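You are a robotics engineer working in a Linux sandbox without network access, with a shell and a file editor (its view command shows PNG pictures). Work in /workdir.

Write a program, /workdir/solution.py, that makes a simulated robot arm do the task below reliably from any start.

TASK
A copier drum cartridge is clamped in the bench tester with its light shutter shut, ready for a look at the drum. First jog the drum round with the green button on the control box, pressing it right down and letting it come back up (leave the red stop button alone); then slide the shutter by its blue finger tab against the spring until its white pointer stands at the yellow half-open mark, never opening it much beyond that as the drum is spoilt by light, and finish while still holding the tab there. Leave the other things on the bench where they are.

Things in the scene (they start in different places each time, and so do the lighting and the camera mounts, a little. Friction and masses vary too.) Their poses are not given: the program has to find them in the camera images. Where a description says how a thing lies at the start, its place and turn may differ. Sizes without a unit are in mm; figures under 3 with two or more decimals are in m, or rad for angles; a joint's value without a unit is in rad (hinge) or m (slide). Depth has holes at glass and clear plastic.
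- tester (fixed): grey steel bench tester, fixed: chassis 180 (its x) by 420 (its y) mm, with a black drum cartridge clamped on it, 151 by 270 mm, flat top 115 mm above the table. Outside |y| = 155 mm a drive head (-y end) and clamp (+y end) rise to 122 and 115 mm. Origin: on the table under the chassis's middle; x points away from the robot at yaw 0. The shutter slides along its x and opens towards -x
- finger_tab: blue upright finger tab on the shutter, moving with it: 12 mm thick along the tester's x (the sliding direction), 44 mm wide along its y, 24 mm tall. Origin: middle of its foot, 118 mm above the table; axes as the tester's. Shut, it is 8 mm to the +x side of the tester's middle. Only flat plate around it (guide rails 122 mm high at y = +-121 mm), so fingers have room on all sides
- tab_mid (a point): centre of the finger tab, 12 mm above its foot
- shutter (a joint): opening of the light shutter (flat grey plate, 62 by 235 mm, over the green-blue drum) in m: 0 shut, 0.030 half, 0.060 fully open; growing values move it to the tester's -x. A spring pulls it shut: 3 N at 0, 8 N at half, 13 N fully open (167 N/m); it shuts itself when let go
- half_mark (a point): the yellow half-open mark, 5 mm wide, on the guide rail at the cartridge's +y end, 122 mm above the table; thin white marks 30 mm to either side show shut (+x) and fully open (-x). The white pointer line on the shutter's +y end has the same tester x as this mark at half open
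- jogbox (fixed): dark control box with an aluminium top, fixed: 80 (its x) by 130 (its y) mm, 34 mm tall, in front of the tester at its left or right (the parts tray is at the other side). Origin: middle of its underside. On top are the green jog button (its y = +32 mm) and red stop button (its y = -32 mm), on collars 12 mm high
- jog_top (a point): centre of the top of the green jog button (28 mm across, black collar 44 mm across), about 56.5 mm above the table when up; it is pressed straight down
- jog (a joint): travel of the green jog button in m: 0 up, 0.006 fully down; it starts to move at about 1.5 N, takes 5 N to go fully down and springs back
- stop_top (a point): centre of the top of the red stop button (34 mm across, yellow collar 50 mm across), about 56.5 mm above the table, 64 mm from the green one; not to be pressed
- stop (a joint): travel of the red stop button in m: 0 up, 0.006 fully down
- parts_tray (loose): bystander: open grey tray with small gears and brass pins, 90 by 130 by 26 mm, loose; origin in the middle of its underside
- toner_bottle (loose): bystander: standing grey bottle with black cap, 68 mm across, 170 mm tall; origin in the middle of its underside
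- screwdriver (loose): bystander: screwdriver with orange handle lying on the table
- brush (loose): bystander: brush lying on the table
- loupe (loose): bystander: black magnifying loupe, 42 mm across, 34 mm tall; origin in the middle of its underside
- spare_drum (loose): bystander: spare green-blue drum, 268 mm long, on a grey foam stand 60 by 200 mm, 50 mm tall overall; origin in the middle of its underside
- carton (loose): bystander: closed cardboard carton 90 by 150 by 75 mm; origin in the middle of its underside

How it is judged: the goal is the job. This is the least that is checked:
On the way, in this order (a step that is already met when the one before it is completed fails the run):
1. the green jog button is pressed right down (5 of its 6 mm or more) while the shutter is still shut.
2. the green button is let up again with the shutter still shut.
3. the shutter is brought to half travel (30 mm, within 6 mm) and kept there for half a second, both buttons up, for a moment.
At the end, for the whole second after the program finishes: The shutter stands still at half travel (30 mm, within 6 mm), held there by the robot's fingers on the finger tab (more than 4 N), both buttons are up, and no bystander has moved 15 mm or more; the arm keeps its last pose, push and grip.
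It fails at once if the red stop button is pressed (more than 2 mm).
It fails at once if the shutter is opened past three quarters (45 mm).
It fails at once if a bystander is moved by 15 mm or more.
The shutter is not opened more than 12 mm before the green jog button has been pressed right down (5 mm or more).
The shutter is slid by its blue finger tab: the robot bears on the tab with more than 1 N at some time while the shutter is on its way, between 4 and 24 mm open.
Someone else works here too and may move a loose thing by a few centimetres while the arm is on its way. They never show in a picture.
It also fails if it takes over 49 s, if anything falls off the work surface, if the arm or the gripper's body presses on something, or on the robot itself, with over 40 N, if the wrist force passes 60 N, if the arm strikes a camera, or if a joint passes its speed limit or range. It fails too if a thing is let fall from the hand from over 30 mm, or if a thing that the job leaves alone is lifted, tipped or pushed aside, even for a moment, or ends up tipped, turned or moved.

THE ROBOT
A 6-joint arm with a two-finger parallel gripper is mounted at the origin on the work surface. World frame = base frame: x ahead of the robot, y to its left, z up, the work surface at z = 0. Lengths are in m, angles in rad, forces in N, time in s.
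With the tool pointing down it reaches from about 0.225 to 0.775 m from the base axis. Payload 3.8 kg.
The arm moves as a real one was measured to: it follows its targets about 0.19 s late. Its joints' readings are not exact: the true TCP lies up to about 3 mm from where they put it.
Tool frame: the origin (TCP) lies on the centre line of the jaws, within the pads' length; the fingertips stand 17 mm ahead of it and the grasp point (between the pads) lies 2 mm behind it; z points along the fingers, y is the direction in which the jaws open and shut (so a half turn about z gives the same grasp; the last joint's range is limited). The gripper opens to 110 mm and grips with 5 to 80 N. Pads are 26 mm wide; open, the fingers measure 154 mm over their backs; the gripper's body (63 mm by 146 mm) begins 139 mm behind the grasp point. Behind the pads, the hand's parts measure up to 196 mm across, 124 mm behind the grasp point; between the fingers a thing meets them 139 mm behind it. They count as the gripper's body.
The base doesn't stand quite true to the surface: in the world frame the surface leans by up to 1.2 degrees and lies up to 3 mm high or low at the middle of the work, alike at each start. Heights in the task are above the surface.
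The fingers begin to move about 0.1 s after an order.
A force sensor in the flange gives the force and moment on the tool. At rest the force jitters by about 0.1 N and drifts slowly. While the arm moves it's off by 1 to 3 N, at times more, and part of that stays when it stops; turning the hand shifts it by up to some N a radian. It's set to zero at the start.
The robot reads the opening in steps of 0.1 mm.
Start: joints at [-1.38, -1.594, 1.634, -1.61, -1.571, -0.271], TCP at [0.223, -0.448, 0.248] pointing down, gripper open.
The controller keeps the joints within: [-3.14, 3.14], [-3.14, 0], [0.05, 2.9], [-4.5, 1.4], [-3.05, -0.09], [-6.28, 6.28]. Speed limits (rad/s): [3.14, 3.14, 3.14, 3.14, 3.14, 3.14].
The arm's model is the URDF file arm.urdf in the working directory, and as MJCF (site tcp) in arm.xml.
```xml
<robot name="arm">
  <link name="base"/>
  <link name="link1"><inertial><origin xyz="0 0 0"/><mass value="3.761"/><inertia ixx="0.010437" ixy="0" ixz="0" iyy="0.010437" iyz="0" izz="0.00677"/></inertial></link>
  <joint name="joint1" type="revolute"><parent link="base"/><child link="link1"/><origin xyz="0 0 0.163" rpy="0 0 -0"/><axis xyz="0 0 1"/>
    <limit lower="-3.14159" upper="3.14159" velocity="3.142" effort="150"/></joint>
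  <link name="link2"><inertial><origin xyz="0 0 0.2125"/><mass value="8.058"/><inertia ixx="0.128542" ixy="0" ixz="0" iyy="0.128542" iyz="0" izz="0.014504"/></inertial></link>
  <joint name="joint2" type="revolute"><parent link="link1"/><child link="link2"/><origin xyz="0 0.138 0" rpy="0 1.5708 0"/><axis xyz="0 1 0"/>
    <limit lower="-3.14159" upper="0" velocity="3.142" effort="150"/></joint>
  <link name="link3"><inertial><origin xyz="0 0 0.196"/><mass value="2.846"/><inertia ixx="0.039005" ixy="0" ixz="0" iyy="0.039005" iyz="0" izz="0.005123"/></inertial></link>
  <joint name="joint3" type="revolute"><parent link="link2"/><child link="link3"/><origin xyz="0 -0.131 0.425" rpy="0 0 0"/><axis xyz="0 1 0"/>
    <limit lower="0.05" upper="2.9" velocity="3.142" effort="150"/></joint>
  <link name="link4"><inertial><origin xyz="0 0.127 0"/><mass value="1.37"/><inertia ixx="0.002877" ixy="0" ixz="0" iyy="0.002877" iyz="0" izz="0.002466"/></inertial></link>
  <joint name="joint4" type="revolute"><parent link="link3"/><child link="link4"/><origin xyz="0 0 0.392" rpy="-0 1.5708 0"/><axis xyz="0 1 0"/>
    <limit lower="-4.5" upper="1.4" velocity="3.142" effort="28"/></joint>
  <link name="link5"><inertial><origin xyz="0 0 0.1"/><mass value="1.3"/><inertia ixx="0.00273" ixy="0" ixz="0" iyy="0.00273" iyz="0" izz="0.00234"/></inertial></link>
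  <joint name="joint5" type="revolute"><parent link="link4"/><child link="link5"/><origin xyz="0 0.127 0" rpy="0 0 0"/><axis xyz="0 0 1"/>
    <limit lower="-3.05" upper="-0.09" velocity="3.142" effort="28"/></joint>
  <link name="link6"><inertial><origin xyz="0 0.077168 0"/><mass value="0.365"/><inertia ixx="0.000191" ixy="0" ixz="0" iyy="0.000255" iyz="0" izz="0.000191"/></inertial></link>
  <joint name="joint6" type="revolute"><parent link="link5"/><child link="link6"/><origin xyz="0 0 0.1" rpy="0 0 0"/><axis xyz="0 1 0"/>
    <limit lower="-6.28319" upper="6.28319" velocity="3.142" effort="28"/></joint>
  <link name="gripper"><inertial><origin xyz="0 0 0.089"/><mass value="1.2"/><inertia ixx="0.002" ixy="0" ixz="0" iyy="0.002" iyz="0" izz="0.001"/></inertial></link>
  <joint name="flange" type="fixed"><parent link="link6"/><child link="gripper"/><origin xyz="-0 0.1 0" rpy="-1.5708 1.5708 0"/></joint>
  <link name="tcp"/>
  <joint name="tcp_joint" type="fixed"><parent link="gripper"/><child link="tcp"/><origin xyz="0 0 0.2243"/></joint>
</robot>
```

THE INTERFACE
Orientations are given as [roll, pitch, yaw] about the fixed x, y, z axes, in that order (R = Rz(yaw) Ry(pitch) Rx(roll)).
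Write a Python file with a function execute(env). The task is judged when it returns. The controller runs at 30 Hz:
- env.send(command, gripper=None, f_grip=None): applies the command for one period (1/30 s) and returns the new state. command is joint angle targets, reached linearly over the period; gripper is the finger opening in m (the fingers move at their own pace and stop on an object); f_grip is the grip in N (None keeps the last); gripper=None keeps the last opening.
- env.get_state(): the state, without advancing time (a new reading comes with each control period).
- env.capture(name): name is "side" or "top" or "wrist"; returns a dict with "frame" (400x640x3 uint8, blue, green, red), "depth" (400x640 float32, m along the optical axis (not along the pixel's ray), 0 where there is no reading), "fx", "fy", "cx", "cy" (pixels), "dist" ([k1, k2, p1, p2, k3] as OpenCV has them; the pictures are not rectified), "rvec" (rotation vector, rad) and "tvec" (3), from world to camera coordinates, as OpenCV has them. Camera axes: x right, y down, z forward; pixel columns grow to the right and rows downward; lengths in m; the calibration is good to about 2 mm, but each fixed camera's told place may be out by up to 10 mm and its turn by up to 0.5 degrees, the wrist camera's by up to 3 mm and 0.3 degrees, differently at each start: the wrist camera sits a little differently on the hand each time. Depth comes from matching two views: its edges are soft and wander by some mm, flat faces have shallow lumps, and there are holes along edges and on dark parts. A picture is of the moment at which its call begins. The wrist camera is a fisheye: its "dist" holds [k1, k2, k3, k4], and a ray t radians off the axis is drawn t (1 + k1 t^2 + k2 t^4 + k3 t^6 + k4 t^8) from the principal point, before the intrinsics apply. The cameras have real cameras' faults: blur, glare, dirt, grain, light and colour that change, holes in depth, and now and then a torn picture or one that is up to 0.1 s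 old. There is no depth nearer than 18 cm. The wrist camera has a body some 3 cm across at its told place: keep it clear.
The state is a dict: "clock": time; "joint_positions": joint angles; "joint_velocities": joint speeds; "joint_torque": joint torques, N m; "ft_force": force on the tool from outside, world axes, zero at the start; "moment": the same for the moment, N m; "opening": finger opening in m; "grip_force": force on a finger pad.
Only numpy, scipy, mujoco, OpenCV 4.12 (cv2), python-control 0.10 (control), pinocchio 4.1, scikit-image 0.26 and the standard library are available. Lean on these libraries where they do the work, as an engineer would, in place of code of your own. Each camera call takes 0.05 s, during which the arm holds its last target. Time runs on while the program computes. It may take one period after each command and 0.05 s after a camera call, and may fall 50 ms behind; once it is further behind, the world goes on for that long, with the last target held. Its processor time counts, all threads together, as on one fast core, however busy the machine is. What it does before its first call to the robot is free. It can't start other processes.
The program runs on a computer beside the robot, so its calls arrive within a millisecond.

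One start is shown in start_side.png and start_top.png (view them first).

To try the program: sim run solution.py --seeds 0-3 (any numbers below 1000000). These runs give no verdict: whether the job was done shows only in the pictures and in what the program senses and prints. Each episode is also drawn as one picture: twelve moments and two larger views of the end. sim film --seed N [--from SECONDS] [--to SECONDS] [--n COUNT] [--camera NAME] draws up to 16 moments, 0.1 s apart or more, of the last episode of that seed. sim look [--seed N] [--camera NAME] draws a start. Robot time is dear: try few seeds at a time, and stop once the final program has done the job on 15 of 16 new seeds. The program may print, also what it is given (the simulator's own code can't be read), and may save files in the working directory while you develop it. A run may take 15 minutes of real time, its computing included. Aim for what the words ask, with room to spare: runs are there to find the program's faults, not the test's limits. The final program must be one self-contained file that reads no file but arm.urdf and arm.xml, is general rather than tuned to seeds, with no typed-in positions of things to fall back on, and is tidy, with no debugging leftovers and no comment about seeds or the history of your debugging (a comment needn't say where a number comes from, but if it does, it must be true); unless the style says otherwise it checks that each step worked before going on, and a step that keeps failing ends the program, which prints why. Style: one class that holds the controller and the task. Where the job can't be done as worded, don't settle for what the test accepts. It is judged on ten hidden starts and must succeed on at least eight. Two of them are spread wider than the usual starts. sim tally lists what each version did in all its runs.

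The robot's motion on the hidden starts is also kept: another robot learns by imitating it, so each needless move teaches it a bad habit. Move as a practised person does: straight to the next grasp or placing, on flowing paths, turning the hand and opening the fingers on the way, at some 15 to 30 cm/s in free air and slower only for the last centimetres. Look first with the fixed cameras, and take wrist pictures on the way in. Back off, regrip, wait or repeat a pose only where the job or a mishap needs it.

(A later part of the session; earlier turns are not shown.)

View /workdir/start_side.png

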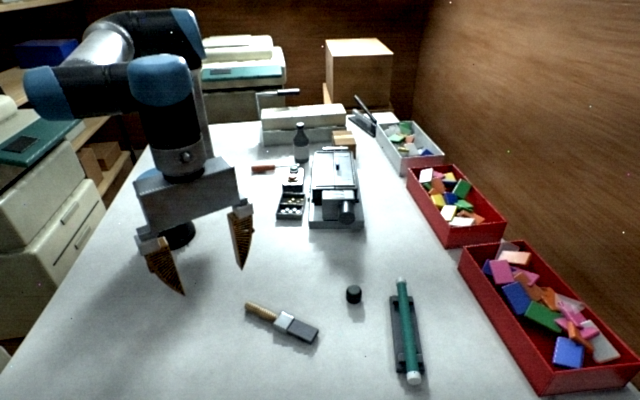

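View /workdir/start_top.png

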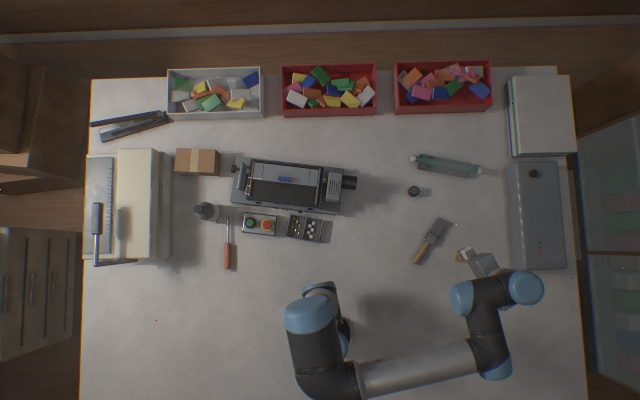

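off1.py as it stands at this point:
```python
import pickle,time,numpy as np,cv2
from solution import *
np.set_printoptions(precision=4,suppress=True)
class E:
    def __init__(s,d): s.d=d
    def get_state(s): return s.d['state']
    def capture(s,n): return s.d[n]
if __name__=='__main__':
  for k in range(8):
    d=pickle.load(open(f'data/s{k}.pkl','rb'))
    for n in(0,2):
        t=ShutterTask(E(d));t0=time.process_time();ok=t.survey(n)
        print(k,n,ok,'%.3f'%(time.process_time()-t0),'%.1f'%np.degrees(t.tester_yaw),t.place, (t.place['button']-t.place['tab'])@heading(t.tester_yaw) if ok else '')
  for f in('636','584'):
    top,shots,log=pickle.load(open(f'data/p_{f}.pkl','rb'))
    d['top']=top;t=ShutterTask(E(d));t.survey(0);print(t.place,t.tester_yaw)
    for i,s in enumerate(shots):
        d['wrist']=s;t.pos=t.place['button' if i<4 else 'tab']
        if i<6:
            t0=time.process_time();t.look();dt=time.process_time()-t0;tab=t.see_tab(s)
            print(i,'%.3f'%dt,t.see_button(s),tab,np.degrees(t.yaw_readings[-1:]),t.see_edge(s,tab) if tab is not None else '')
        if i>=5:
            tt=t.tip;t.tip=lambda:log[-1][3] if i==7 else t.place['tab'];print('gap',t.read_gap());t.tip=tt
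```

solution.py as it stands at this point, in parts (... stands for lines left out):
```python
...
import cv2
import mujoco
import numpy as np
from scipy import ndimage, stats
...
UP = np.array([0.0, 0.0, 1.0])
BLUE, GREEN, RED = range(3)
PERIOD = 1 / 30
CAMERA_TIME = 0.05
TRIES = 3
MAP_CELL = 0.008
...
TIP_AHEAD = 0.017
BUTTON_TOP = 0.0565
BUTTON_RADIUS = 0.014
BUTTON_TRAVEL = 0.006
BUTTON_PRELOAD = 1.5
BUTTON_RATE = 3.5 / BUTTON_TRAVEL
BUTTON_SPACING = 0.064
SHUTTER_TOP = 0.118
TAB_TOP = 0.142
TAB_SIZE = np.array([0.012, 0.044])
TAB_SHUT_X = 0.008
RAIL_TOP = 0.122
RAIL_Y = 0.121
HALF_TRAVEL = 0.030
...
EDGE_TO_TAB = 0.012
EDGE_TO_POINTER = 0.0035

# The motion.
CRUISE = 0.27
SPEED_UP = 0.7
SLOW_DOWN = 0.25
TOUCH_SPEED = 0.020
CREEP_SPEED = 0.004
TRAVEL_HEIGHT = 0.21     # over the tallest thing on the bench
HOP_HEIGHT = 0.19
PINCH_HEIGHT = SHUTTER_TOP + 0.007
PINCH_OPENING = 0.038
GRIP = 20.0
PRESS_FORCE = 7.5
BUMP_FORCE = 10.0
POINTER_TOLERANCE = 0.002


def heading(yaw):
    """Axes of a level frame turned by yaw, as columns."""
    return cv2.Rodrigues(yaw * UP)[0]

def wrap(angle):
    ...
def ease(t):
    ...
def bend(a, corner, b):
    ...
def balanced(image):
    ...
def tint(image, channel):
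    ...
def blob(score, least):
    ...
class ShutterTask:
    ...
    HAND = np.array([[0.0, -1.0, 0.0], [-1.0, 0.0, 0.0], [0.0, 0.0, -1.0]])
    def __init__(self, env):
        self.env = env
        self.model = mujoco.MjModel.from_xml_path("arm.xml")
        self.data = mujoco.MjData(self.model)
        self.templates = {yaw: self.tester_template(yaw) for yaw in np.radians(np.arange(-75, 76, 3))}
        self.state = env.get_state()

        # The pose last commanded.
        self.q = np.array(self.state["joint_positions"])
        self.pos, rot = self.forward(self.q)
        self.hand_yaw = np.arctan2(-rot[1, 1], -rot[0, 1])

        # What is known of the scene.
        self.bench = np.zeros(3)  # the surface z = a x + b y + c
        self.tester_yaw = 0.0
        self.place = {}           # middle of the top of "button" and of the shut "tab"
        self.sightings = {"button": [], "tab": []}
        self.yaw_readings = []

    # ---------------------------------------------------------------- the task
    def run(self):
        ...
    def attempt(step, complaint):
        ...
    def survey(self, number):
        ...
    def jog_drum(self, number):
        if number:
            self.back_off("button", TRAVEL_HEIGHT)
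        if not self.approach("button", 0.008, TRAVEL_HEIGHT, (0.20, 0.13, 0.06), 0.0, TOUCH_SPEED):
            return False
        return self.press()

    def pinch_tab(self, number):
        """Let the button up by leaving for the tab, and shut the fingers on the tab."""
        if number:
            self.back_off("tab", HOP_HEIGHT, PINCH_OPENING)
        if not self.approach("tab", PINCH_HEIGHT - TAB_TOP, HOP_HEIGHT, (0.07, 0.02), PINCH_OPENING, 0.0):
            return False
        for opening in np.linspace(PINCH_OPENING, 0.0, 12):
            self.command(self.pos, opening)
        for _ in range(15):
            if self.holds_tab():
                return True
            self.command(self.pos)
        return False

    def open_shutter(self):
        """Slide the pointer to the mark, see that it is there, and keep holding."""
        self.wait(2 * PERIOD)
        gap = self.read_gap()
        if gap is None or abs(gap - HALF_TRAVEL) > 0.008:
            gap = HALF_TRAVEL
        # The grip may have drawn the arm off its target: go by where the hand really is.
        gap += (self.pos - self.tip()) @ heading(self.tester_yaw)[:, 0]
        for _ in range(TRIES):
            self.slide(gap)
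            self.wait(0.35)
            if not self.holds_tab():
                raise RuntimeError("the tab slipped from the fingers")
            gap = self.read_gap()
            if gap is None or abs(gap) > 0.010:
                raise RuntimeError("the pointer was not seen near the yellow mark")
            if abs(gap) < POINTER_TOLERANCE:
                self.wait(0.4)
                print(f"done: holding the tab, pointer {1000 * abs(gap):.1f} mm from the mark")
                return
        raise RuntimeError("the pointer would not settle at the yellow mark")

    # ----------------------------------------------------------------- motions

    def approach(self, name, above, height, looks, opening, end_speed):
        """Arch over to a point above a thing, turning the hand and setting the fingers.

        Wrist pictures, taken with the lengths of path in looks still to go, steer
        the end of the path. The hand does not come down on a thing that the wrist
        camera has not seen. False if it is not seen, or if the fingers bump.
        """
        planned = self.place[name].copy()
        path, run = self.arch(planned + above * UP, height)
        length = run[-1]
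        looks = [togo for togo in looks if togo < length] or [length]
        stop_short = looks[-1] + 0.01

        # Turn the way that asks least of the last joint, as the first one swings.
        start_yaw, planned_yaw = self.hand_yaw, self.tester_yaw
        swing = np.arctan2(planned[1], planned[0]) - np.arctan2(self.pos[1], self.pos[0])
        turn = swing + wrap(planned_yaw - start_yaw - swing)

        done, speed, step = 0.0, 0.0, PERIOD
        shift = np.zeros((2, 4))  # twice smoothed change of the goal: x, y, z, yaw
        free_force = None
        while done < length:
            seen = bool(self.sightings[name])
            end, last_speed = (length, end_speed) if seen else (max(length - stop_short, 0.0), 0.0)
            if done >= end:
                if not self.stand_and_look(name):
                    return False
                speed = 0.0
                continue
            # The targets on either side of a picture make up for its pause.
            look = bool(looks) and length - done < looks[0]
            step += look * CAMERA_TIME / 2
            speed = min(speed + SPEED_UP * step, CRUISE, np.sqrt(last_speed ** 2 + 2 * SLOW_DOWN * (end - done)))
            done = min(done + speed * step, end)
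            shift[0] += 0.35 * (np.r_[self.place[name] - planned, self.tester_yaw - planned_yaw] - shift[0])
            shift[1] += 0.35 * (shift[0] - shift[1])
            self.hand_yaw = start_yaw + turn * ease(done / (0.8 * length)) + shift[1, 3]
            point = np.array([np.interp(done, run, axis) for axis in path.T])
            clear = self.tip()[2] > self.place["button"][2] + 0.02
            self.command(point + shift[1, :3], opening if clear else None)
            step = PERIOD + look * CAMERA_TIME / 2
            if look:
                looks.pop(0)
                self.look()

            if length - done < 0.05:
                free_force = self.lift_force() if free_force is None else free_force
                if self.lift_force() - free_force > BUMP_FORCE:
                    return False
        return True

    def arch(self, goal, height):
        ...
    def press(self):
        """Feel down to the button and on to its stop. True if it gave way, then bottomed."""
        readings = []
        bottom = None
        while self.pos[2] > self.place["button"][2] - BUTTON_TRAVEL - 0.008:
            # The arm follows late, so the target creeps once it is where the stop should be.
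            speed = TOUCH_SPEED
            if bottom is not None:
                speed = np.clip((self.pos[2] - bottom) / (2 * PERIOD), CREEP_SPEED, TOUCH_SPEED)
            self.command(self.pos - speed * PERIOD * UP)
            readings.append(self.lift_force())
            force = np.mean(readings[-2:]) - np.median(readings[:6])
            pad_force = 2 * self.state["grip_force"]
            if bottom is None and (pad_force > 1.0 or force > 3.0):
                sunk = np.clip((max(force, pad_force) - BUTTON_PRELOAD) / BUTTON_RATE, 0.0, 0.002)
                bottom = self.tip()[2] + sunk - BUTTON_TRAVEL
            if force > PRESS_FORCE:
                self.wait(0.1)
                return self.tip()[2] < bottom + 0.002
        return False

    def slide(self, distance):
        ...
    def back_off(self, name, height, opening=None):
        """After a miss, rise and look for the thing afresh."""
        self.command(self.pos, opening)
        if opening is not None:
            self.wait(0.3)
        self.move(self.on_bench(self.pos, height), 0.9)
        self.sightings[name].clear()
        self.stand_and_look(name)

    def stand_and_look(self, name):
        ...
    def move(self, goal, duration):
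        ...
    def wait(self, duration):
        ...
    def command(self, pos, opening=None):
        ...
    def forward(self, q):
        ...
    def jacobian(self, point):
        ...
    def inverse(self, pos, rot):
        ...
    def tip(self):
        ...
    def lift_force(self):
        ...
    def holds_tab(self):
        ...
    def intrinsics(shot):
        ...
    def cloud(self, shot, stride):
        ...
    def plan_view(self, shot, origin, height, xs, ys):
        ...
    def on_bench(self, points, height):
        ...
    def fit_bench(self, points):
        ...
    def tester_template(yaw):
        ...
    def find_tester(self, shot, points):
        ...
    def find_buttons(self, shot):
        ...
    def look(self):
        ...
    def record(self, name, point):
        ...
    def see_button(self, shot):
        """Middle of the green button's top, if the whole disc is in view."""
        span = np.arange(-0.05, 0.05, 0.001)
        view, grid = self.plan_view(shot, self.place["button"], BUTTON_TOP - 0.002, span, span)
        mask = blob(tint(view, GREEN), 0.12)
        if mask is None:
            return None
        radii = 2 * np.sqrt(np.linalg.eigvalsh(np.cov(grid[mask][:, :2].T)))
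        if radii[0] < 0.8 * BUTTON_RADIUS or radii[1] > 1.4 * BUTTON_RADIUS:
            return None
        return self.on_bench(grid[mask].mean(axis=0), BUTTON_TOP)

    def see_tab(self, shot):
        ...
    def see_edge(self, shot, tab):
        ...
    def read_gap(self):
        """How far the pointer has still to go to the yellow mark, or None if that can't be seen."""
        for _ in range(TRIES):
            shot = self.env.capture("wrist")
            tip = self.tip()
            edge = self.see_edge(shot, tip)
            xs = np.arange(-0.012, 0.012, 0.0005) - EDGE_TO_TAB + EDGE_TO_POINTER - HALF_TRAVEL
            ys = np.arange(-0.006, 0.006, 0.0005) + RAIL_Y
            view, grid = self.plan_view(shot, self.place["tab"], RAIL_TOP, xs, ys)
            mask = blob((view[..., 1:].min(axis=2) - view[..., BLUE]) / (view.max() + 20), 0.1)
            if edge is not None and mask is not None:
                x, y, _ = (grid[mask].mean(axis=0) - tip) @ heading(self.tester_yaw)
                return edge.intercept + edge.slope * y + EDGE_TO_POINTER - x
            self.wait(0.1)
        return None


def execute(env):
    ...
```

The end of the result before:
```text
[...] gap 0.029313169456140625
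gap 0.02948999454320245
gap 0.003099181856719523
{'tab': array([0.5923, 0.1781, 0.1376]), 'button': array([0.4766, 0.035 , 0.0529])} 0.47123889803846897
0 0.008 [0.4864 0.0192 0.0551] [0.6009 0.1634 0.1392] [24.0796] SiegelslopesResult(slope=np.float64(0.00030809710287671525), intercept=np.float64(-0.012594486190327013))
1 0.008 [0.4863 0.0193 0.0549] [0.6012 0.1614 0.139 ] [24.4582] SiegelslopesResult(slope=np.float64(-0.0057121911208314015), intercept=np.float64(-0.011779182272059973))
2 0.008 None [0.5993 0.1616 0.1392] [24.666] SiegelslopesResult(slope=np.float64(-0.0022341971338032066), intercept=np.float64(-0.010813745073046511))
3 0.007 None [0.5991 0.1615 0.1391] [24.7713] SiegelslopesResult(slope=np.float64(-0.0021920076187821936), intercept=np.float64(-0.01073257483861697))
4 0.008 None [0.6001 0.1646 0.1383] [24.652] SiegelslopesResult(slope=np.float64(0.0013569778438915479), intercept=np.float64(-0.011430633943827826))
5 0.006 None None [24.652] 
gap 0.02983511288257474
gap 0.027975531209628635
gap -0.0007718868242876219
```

```bash
cd /workdir; sim run dbg.py --seeds 2-5
```

```text
seed 2: ran (9.43 s)
  peaks (forces smoothed over 0.04 s; joint_speed as a share of its limit): {'wrist_N': 12.96, 'joint_speed': 0.57}
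  printed:
      1.65 button [ 527.5 -105.2   51.5] [ 527.5 -105.2   51.5] yaw 3.0
      1.65 tab [687.4 -29.9 136. ] [687.4 -29.9 136. ] yaw 3.0
      1.90 button [ 528.5 -104.8   51.6] [ 527.9 -105.5   51.8] yaw 3.7
      1.90 tab [689.5 -31.8 136.3] [688.8 -32.5 136.3] yaw 3.7
      2.22 button [ 528.2 -104.    51.8] [ 528.3 -104.    51.4] yaw 3.6
      2.22 tab [688.7 -30.5 136.7] [688.8 -30.6 136.2] yaw 3.6
      4.07 pressed True depth 4.5
      5.27 button [ 528.5 -102.5   50.7] [ 528.4 -103.7   51.1] yaw 3.6
      5.27 tab [688.8 -30.6 135.1] [688.8 -30.5 135.3] yaw 3.6
      5.62 button [ 528.9 -101.3   50.5] [ 528.5 -103.5   51. ] yaw 3.4
      5.62 tab [688.8 -29.5 135. ] [688.8 -29.8 135.2] yaw 3.4
      6.40 gap 29.9
      7.68 gap 1.6
    done: holding the tab, pointer 1.6 mm from the mark
    data/r_13800481.pkl
seed 3: ran (9.07 s)
  peaks (forces smoothed over 0.04 s; joint_speed as a share of its limit): {'wrist_N': 13.31, 'joint_speed': 0.57}
  printed:
      1.38 button [ 439.7 -105.8   53.8] [ 439.7 -105.8   53.8] yaw -15.0
      1.38 tab [613.8 -64.9 137.6] [613.8 -64.9 137.6] yaw -15.0
      1.63 button [ 440.8 -106.3   53.7] [ 440.4 -107.2   54. ] yaw -15.0
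      1.63 tab [615.3 -67.3 137.4] [615.  -67.8 137.6] yaw -15.0
      1.95 button [ 440.8 -106.5   54.1] [ 440.7 -106.5   53.9] yaw -13.1
      1.95 tab [615.7 -69.  138. ] [615.4 -68.9 137.8] yaw -13.1
      3.70 pressed True depth 6.1
      4.90 button [ 440.2 -105.2   53.8] [ 440.7 -106.1   53.7] yaw -13.6
      4.90 tab [616.4 -69.1 137.3] [615.5 -69.2 137.5] yaw -13.6
      5.25 button [ 440.4 -104.2   53.9] [ 440.8 -105.9   53.6] yaw -14.2
      5.25 tab [614.8 -68.  137.4] [615.  -68.3 137.4] yaw -14.2
      6.03 gap 29.8
      7.32 gap 1.1
    done: holding the tab, pointer 1.1 mm from the mark
    data/r_13800141.pkl
seed 4: ran (9.17 s)
  peaks (forces smoothed over 0.04 s; joint_speed as a share of its limit): {'wrist_N': 12.7, 'joint_speed': 0.6}
  printed:
      1.55 button [497.  -98.3  51.4] [497.  -98.3  51.4] yaw 3.0
      1.55 tab [647.5 -19.4 135.4] [647.5 -19.4 135.4] yaw 3.0
      1.83 button [498.  -97.8  51.5] [497.4 -98.6  51.7] yaw 3.0
      1.83 tab [649.6 -21.3 135.6] [649.  -22.2 135.7] yaw 3.0
      2.15 button [497.8 -97.1  51.6] [497.8 -97.2  51.4] yaw 4.2
      2.15 tab [649.9 -20.2 135.8] [649.4 -20.5 135.6] yaw 4.2
      3.83 pressed True depth 4.2
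      5.00 button [498.5 -95.6  51.1] [497.9 -97.   51.2] yaw 3.9
      5.00 tab [650.4 -20.5 134.9] [649.6 -20.8 135.1] yaw 3.9
      5.35 button [499.2 -94.7  51. ] [498.  -96.7  51.1] yaw 3.6
      5.35 tab [650.6 -20.7 134.8] [650.2 -20.7 135.2] yaw 3.6
      6.13 gap 29.9
      7.42 gap 1.3
    done: holding the tab, pointer 1.3 mm from the mark
    data/r_13800166.pkl
seed 5: ran (11.42 s)
  peaks (forces smoothed over 0.04 s; joint_speed as a share of its limit): {'wrist_N': 11.84, 'joint_speed': 0.27}
  printed:
      2.68 button [466.7 258.6  53.2] [466.7 258.6  53.2] yaw -3.0
      2.68 tab [633.6 130.2 138.6] [633.6 130.2 138.6] yaw -3.0
      2.93 button [466.1 259.   52.9] [466.3 259.   53. ] yaw -0.7
      2.93 tab [632.6 130.8 138.1] [633.1 130.6 138.3] yaw -0.7
      3.25 button [465.3 259.   52.3] [465.5 258.6  53.1] yaw -0.4
      3.25 tab [632.5 133.6 137.1] [633.1 132.5 138. ] yaw -0.4
      5.23 pressed True depth 7.2
      6.53 button [467.3 259.4  52. ] [465.7 259.   52.6] yaw -0.4
      6.53 tab None [633.1 132.5 138. ] yaw -0.4
      6.88 button [467.6 259.7  51.8] [465.8 259.2  52.5] yaw -0.4
      6.88 tab [634.2 134.5 136.8] [633.9 134.5 137.2] yaw -0.4
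      7.67 gap 29.4
      8.95 gap 2.1
      9.67 gap 0.3
    done: holding the tab, pointer 0.3 mm from the mark
    data/r_13801361.pkl
seed 2 drawn, picture: /workdir/pics/film_14_2.png
seed 3 drawn, picture: /workdir/pics/film_14_3.png
seed 4 drawn, picture: /workdir/pics/film_14_4.png
seed 5 drawn, picture: /workdir/pics/film_14_5.png
4 run
```

```bash
cd /workdir; cat > plot.py <<'E'
import pickle,sys,numpy as np,cv2
from off1 import *
t=ShutterTask(E(pickle.load(open('data/s0.pkl','rb'))))
ims=[];W=[]
for f in sys.argv[1:]:
    log,shots=pickle.load(open(f,'rb'))
    T=np.array([l[2]['clock'] for l in log]);P=np.array([t.forward(l[2]['joint_positions'])[0] for l in log]);F=np.array([l[2]['ft_force'] for l in log])
    V=np.r_[0,np.linalg.norm(np.diff(P,axis=0),axis=1)/np.diff(T)];QD=np.array([l[2]['joint_velocities'] for l in log])
    im=np.full((300,1250,3),255,'u1')
    def pl(y,c): cv2.polylines(im,[np.c_[T*105,290-y].astype('i4')],False,c,1,16)
    for k in range(12): cv2.line(im,(k*105,0),(k*105,300),(220,220,220))
    for k in range(4): cv2.line(im,(0,290-k*80),(1250,290-k*80),(220,220,220))
    pl(V*800,(0,0,0));pl(P[:,2]*800,(255,0,0));pl(F[:,2]*8+80,(0,0,255));pl(np.array([l[2]['opening'] for l in log])*800,(0,150,0));pl(abs(QD[:,5])*80,(200,0,200))
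    k=np.searchsorted(T,[s[2]['clock'] for s in shots if s[0]=='wrist'][4]);pl(np.linalg.norm((F-F[k])[:,:2],axis=1)*8*(T>T[k])+80,(0,160,255))
    fr=shots[-1][1]['frame'][70:270,220:420].astype(float);fr=cv2.resize(np.clip(fr/np.percentile(fr,99)*255,0,255).astype('u1'),(300,300))
    ims.append(np.hstack([im,fr]))
cv2.imwrite('pics/a.png',np.vstack(ims))
E
python3 plot.py data/r_13800481.pkl data/r_13800141.pkl data/r_13800166.pkl data/r_13801361.pkl
```

View /workdir/pics/a.png

View /workdir/pics/film_14_5.png

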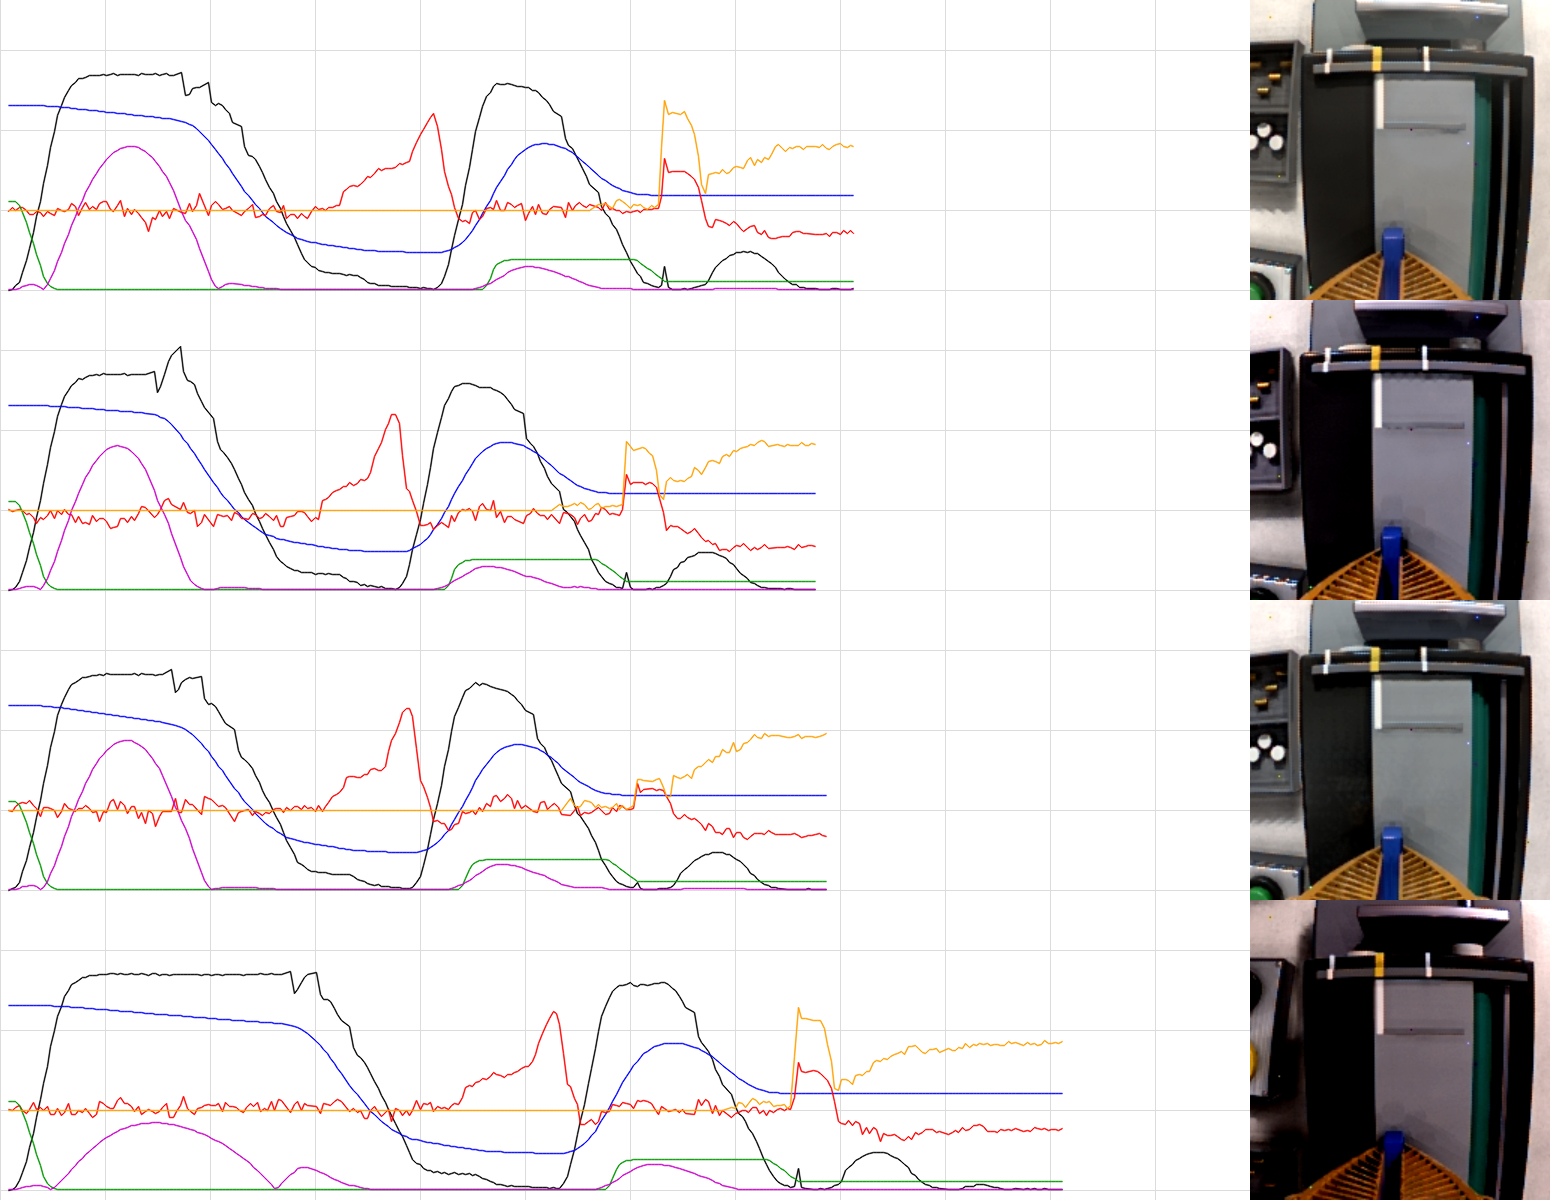

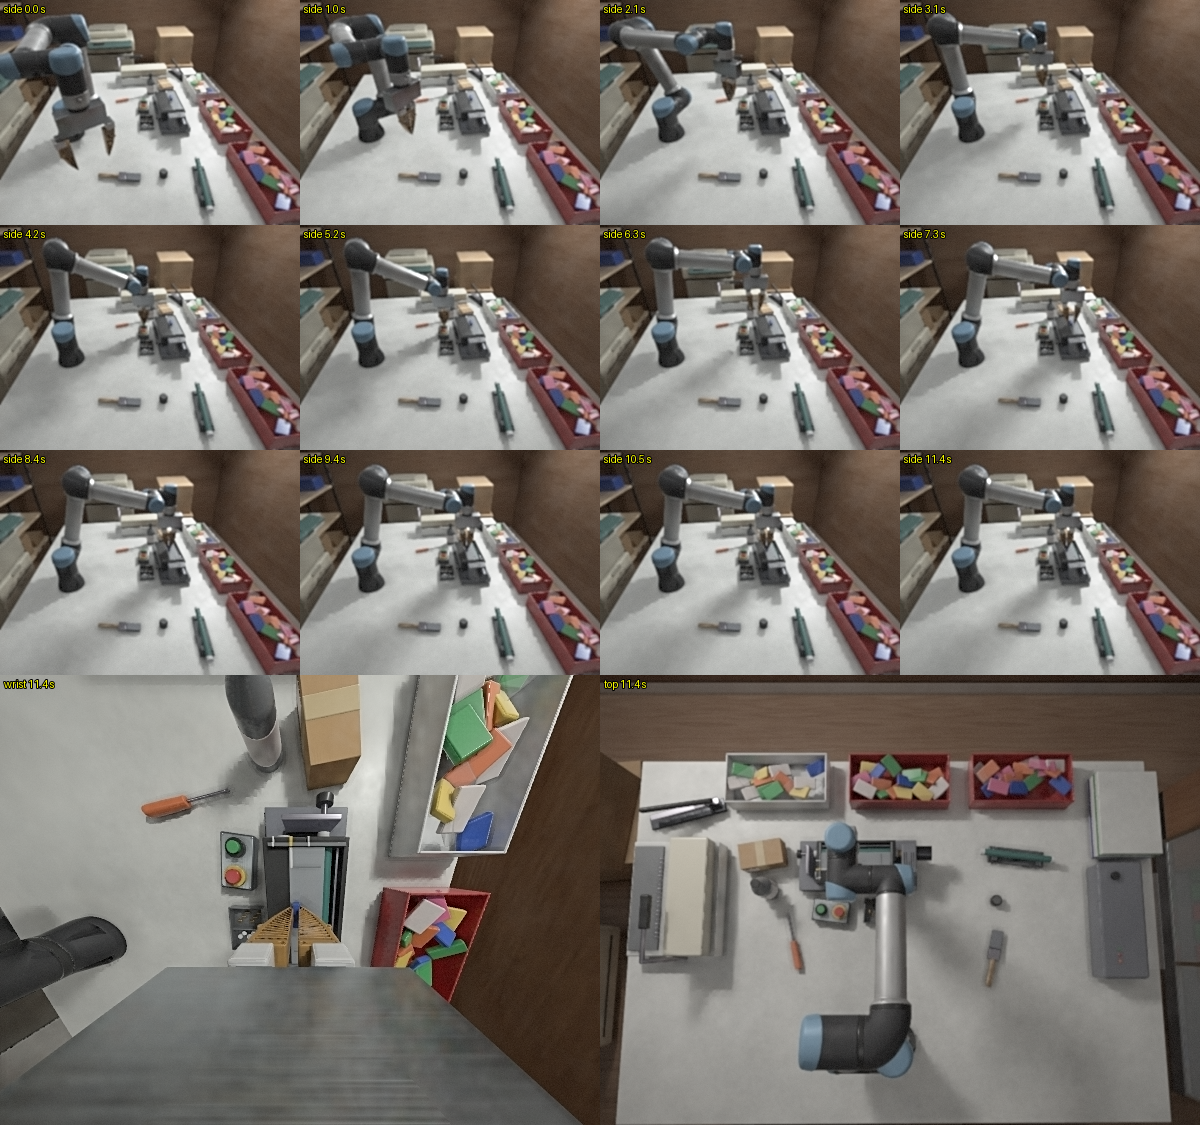

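```bash
cd /workdir; python3 - <<'E'
s=open('solution.py').read()
def rep(a,b):
    global s
    assert s.count(a)==1,a
    s=s.replace(a,b)
rep('''PINCH_OPENING = 0.038
''','''PINCH_OPENING = 0.038
PINCH_LEAD = 0.0015      # towards open, so that the grip does not force the shutter's end stop
SPRING_GIVE = 0.0014     # the arm and fingers yield this much to the spring at half travel
''')
rep('''        if not self.approach("button", 0.008, TRAVEL_HEIGHT, (0.20, 0.13, 0.06), 0.0, TOUCH_SPEED):
            return False
        return self.press()
''','''        arrived = self.approach("button", 0.008 * UP, TRAVEL_HEIGHT, looks=(0.20, 0.13, 0.06),
                                opening=0.0, end_speed=TOUCH_SPEED)
        return arrived and self.press()
''')
rep('''        if not self.approach("tab", PINCH_HEIGHT - TAB_TOP, HOP_HEIGHT, (0.07, 0.02), PINCH_OPENING, 0.0):
''','''        offset = heading(self.tester_yaw) @ [-PINCH_LEAD, 0.0, PINCH_HEIGHT - TAB_TOP]
        if not self.approach("tab", offset, HOP_HEIGHT, looks=(0.07, 0.02), opening=PINCH_OPENING, end_speed=0.0):
''')
rep('''        if gap is None or abs(gap - HALF_TRAVEL) > 0.008:
            gap = HALF_TRAVEL
''','''        if gap is None or not -0.010 < gap - HALF_TRAVEL < 0.003:
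            print("the pointer's start could not be read: sliding by the known half travel")
            gap = HALF_TRAVEL - PINCH_LEAD
''')
rep("gap += (self.pos - self.tip()) @ heading(self.tester_yaw)[:, 0]","gap += (self.pos - self.tip()) @ heading(self.tester_yaw)[:, 0] + SPRING_GIVE")
rep("def approach(self, name, above,","def approach(self, name, offset,")
rep("Arch over to a point above a thing,","Arch over to an offset from a thing,")
rep("planned + above * UP","planned + offset")
rep('''            clear = self.tip()[2] > self.place["button"][2] + 0.02
            self.command(point + shift[1, :3], opening if clear else None)
''','''            clear_of_buttons = self.tip()[2] > self.place["button"][2] + 0.02
            self.command(point + shift[1, :3], opening if clear_of_buttons else None)
''')
rep("POINTER_TOLERANCE = 0.002","POINTER_TOLERANCE = 0.0025")
rep("self.wait(0.4)","self.wait(0.3)")
open('solution.py','w').write(s)
w=open('wrap.txt').read()
w=w.replace("        def read_gap(s):",'''        n={}
        def approach(s,name,offset,*a,**k):
            if name not in s.n:
                s.n[name]=1; offset=offset+heading(s.tester_yaw)@([0,.030,0] if name=='button' else [-.020,0,0])
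            r=super().approach(name,offset,*a,**k); print('  %.2f approach'%s.state['clock'],name,r); return r
        def read_gap(s):''')
open('fault.py','w').write(s+w)
E
sim run fault.py --seeds 6-7
```

```text
seed 6: stopped at 10.51 s: the force at the wrist passed 60 N (10.51 s)
  peaks (forces smoothed over 0.04 s; joint_speed as a share of its limit): {'wrist_N': 60.85, 'joint_speed': 0.33}
  printed:
      2.45 button [445.2 181.1  57. ] [445.2 181.1  57. ] yaw 3.0
      2.45 tab [599.9  42.4 142. ] [599.9  42.4 142. ] yaw 3.0
      2.73 button [448.9 181.3  57. ] [447.1 178.7  58. ] yaw -1.4
      2.73 tab [599.9  43.5 142. ] [600.   43.3 142. ] yaw -1.4
      3.05 button [445.  185.6  56.6] [446.4 184.8  56.4] yaw -1.4
      3.05 tab None [600.   43.3 142. ] yaw -1.4
      3.60 approach button True
      4.73 pressed False depth 11.0
    try 1 of 3: the green button could not be pressed right down
      5.87 button [445.  185.4  56.9] [445.  185.4  56.9] yaw -1.4
      5.87 tab [599.1  47.3 141.7] [600.2  46.  141.6] yaw -1.4
      6.25 button [444.2 182.9  56.8] [444.5 184.8  57.5] yaw -1.3
      6.25 tab [599.2  46.  141.7] [600.   45.9 141.6] yaw -1.3
      6.57 button [444.4 182.6  56.6] [444.4 183.6  57.2] yaw -1.1
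      6.57 tab [600.1  52.9 141.5] [600.2  48.3 141.4] yaw -1.1
      7.12 approach button True
      8.55 pressed True depth 10.8
      9.82 button [447.  182.1  56.4] [444.5 183.6  57.1] yaw -1.1
      9.82 tab None [600.2  48.3 141.4] yaw -1.1
      10.17 button [446.7 182.4  56. ] [444.6 183.6  57.1] yaw -1.1
      10.17 tab None [600.2  48.3 141.4] yaw -1.1
      10.38 approach tab False
    try 1 of 3: the finger tab could not be gripped
seed 7: stopped at 9.82 s: the force at the wrist passed 60 N (9.82 s)
  peaks (forces smoothed over 0.04 s; joint_speed as a share of its limit): {'wrist_N': 61.75, 'joint_speed': 0.49}
  printed:
      1.95 button [516.1 -12.9  55.2] [516.1 -12.9  55.2] yaw 9.0
      1.95 tab [669.9  79.7 139.2] [669.9  79.7 139.2] yaw 9.0
      2.20 button [516.7 -12.7  55.3] [516.4 -13.1  55.4] yaw 8.6
      2.20 tab [670.1  78.7 139.6] [670.1  79.1 139.4] yaw 8.6
      2.52 button [517.1  -8.6  55.4] [517.5  -8.7  54.3] yaw 8.2
      2.52 tab [669.2  78.  139.9] [669.7  78.3 139.5] yaw 8.2
      3.07 approach button True
      4.20 pressed False depth 11.0
    try 1 of 3: the green button could not be pressed right down
      5.33 button [516.9  -9.   55.5] [516.9  -9.   55.5] yaw 7.8
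      5.33 tab [670.8  77.4 139.9] [670.1  77.8 139.7] yaw 7.8
      5.72 button [516.8 -11.7  55.2] [516.7  -9.5  56.1] yaw 7.7
      5.72 tab [670.9  76.9 139.5] [670.3  77.7 139.7] yaw 7.7
      6.07 button [516.7 -11.9  55.3] [516.7 -10.9  55.7] yaw 7.6
      6.07 tab [669.3  77.5 139.9] [670.1  77.6 139.8] yaw 7.6
      6.58 approach button True
      7.98 pressed True depth 9.1
      9.15 button [517.4 -10.4  54.7] [516.7 -10.9  55.5] yaw 7.6
      9.15 tab [671.2  76.8 138.7] [670.3  77.1 139.3] yaw 7.6
      9.47 button [517.9  -9.5  54.5] [516.8 -10.8  55.5] yaw 7.6
      9.47 tab None [670.3  77.1 139.3] yaw 7.6
      9.72 approach tab False
    try 1 of 3: the finger tab could not be gripped
seed 6 drawn, picture: /workdir/pics/film_16_6.png
seed 7 drawn, picture: /workdir/pics/film_16_7.png
2 run
```

```bash
cd /workdir; python3 - <<'E'
s=open('solution.py').read()
def rep(a,b):
    global s
    assert s.count(a)==1,a
    s=s.replace(a,b)
rep("PINCH_OPENING = 0.038","PINCH_OPENING = 0.046")
rep("TOUCH_SPEED = 0.020\n","STRADDLE_SPEED = 0.032\nTOUCH_SPEED = 0.020\n")
rep("BUMP_FORCE = 10.0","BUMP_FORCE = 7.0")
rep("PINCH_HEIGHT = SHUTTER_TOP + 0.007","PINCH_HEIGHT = SHUTTER_TOP + 0.008")
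rep("opening=0.0, end_speed=TOUCH_SPEED)","opening=0.0, slow_speed=TOUCH_SPEED, slow_length=0.0)")
rep('''PINCH_HEIGHT - TAB_TOP]
        if not self.approach("tab", offset, HOP_HEIGHT, looks=(0.07, 0.02), opening=PINCH_OPENING, end_speed=0.0):
''','''PINCH_HEIGHT - TAB_TOP + self.felt_height]
        if not self.approach("tab", offset, HOP_HEIGHT, looks=(0.07, 0.024),
                             opening=PINCH_OPENING, slow_speed=STRADDLE_SPEED, slow_length=0.022):
''')
rep("        self.yaw_readings = []\n","        self.yaw_readings = []\n        self.felt_height = 0.0    # how much higher the button was felt than it was seen\n")
rep("looks, opening, end_speed):","looks, opening, slow_speed, slow_length):")
rep('''        the end of the path. The hand does not come down on a thing that the wrist
        camera has not seen. False if it is not seen, or if the fingers bump.
''','''        the end of the path, whose last slow_length is taken at slow_speed. The hand
        does not come down on a thing that the wrist camera has not seen. False if
        it is not seen, or if the fingers bump.
''')
rep('''            seen = bool(self.sightings[name])
            end, last_speed = (length, end_speed) if seen else (max(length - stop_short, 0.0), 0.0)
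''','''            end = length if self.sightings[name] else max(length - stop_short, 0.0)
''')
rep('''            speed = min(speed + SPEED_UP * step, CRUISE, np.sqrt(last_speed ** 2 + 2 * SLOW_DOWN * (end - done)))
''','''            braking = np.sqrt(slow_speed ** 2 + 2 * SLOW_DOWN * max(end - slow_length - done, 0.0))
            speed = min(speed + SPEED_UP * step, CRUISE, braking)
''')
rep('''BUMP_FORCE:
                    return False''','''BUMP_FORCE:
                    self.recoil()
                    return False''')
rep("BUTTON_TRAVEL - 0.008:","BUTTON_TRAVEL - 0.011:")
rep('''                self.wait(0.1)
                return self.tip()[2] < bottom + 0.002
        return False
''','''                if self.tip()[2] > bottom + 0.002:
                    break
                self.wait(0.1)
                self.felt_height = self.tip()[2] + BUTTON_TRAVEL - self.place["button"][2]
                return True
        self.recoil()
        return False

    def recoil(self):
        """Take the load off the fingertips at once."""
        self.command(self.tip() + 0.008 * UP)
''')
rep("radii[0] < 0.8 *","radii[0] < 0.85 *")
open('solution.py','w').write(s)
w=open('wrap.txt').read()
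w=w.replace("        def read_gap(s):",'''        n={}
        def approach(s,name,offset,*a,**k):
            if name not in s.n:
                s.n[name]=1; offset=offset+heading(s.tester_yaw)@([-.020,0,0] if name=='button' else [-.023,0,0])
            r=super().approach(name,offset,*a,**k); print('  %.2f approach'%s.state['clock'],name,r); return r
        def read_gap(s):''')
open('fault.py','w').write(s+w)
E
sim run fault.py --seeds 6-7
```

```text
seed 6: ran (13.35 s)
  peaks (forces smoothed over 0.04 s; joint_speed as a share of its limit): {'wrist_N': 28.28, 'joint_speed': 0.36}
  printed:
      2.35 button [445.3 180.6  57.2] [445.3 180.6  57.2] yaw 3.0
      2.35 tab [599.9  42.4 142.5] [599.9  42.4 142.5] yaw 3.0
      2.60 button [445.  181.8  57. ] [445.  181.6  57.1] yaw -1.0
      2.60 tab [600.9  43.3 142.1] [600.4  42.7 142.4] yaw -1.0
      2.92 button [444.3 181.2  56.7] [444.5 181.1  57.2] yaw -1.0
      2.92 tab [600.4  43.7 141.7] [600.4  43.4 142.3] yaw -1.0
      3.47 approach button True
      4.90 pressed True depth 15.0
      6.27 button [447.1 182.1  56.3] [444.8 181.7  56.7] yaw -1.1
      6.27 tab None [600.4  43.4 142.3] yaw -1.1
      6.72 button [447.6 181.5  56.1] [445.  181.7  56.6] yaw -1.1
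      6.72 tab [601.5  46.3 141.2] [601.4  46.1 141.2] yaw -1.1
      7.00 approach tab False
    try 1 of 3: the finger tab could not be gripped
      8.43 button [447.4 182.   56.2] [445.2 181.8  56.5] yaw -1.1
      8.43 tab [602.3  45.  141.3] [602.3  45.  141.3] yaw -1.1
      8.75 button [447.4 182.   56.1] [445.3 181.8  56.5] yaw -1.0
      8.75 tab [602.3  45.  141.2] [602.3  45.  141.3] yaw -1.0
      9.20 button [447.6 181.7  56. ] [445.4 181.8  56.4] yaw -1.0
      9.20 tab [600.4  46.1 141.2] [601.1  45.5 141.3] yaw -1.0
      9.88 approach tab True
      10.42 gap 29.3
      11.70 gap 0.6
    done: holding the tab, pointer 0.6 mm from the mark
    data/r_13916394.pkl
seed 7: ran (16.3 s)
  peaks (forces smoothed over 0.04 s; joint_speed as a share of its limit): {'wrist_N': 23.45, 'joint_speed': 0.53}
  printed:
      1.82 button [515.7 -13.2  55.1] [515.7 -13.2  55.1] yaw 9.0
      1.82 tab [668.8  80.5 139.1] [668.8  80.5 139.1] yaw 9.0
      2.07 button [516.6 -12.9  55.2] [516.2 -13.5  55.4] yaw 8.9
      2.07 tab [670.2  77.7 139.4] [670.   77.9 139.3] yaw 8.9
      2.38 button [516.5 -12.3  55.3] [516.5 -12.4  55.1] yaw 8.5
      2.38 tab [670.   77.9 139.7] [670.   78.  139.4] yaw 8.5
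      2.93 approach button True
      4.20 pressed False depth 13.0
    try 1 of 3: the green button could not be pressed right down
      5.33 button [516.9 -12.3  55.5] [516.9 -12.3  55.5] yaw 8.1
      5.33 tab [671.1  77.1 139.8] [670.3  77.5 139.6] yaw 8.1
      5.68 button [516.8 -12.3  55.4] [516.8 -12.3  55.4] yaw 7.9
      5.68 tab [670.4  77.4 139.8] [670.4  77.5 139.7] yaw 7.9
      6.03 button [516.6 -11.9  55.3] [516.7 -12.1  55.5] yaw 7.9
      6.03 tab [669.2  78.3 139.8] [670.1  77.7 139.7] yaw 7.9
      6.58 approach button True
      7.95 pressed True depth 8.9
      9.15 button [516.9  -9.3  54.6] [516.7 -12.   55.4] yaw 7.9
      9.15 tab [671.2  76.8 138.7] [670.4  77.2 139.2] yaw 7.9
      9.57 button [517.   -7.8  54.6] [516.7 -11.8  55.4] yaw 7.5
      9.57 tab [670.9  81.3 138.6] [670.8  79.3 139.1] yaw 7.5
      9.98 approach tab False
    try 1 of 3: the finger tab could not be gripped
      11.42 button [517.8  -9.3  54.6] [516.7 -11.7  55.3] yaw 7.4
      11.42 tab [671.9  78.5 138.6] [671.9  78.5 138.6] yaw 7.4
      11.70 button [517.9  -9.5  54.4] [516.8 -11.7  55.2] yaw 7.4
      11.70 tab [672.1  77.5 138.5] [672.   78.  138.5] yaw 7.4
      12.12 button [518.   -8.8  54.3] [516.8 -11.6  55.1] yaw 7.4
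      12.12 tab [670.   77.7 138.4] [670.8  77.8 138.5] yaw 7.4
      12.83 approach tab True
      13.37 gap 28.9
      14.65 gap 0.1
    done: holding the tab, pointer 0.1 mm from the mark
    data/r_13918262.pkl
seed 6 drawn, picture: /workdir/pics/film_18_6.png
seed 7 drawn, picture: /workdir/pics/film_18_7.png
2 run
```

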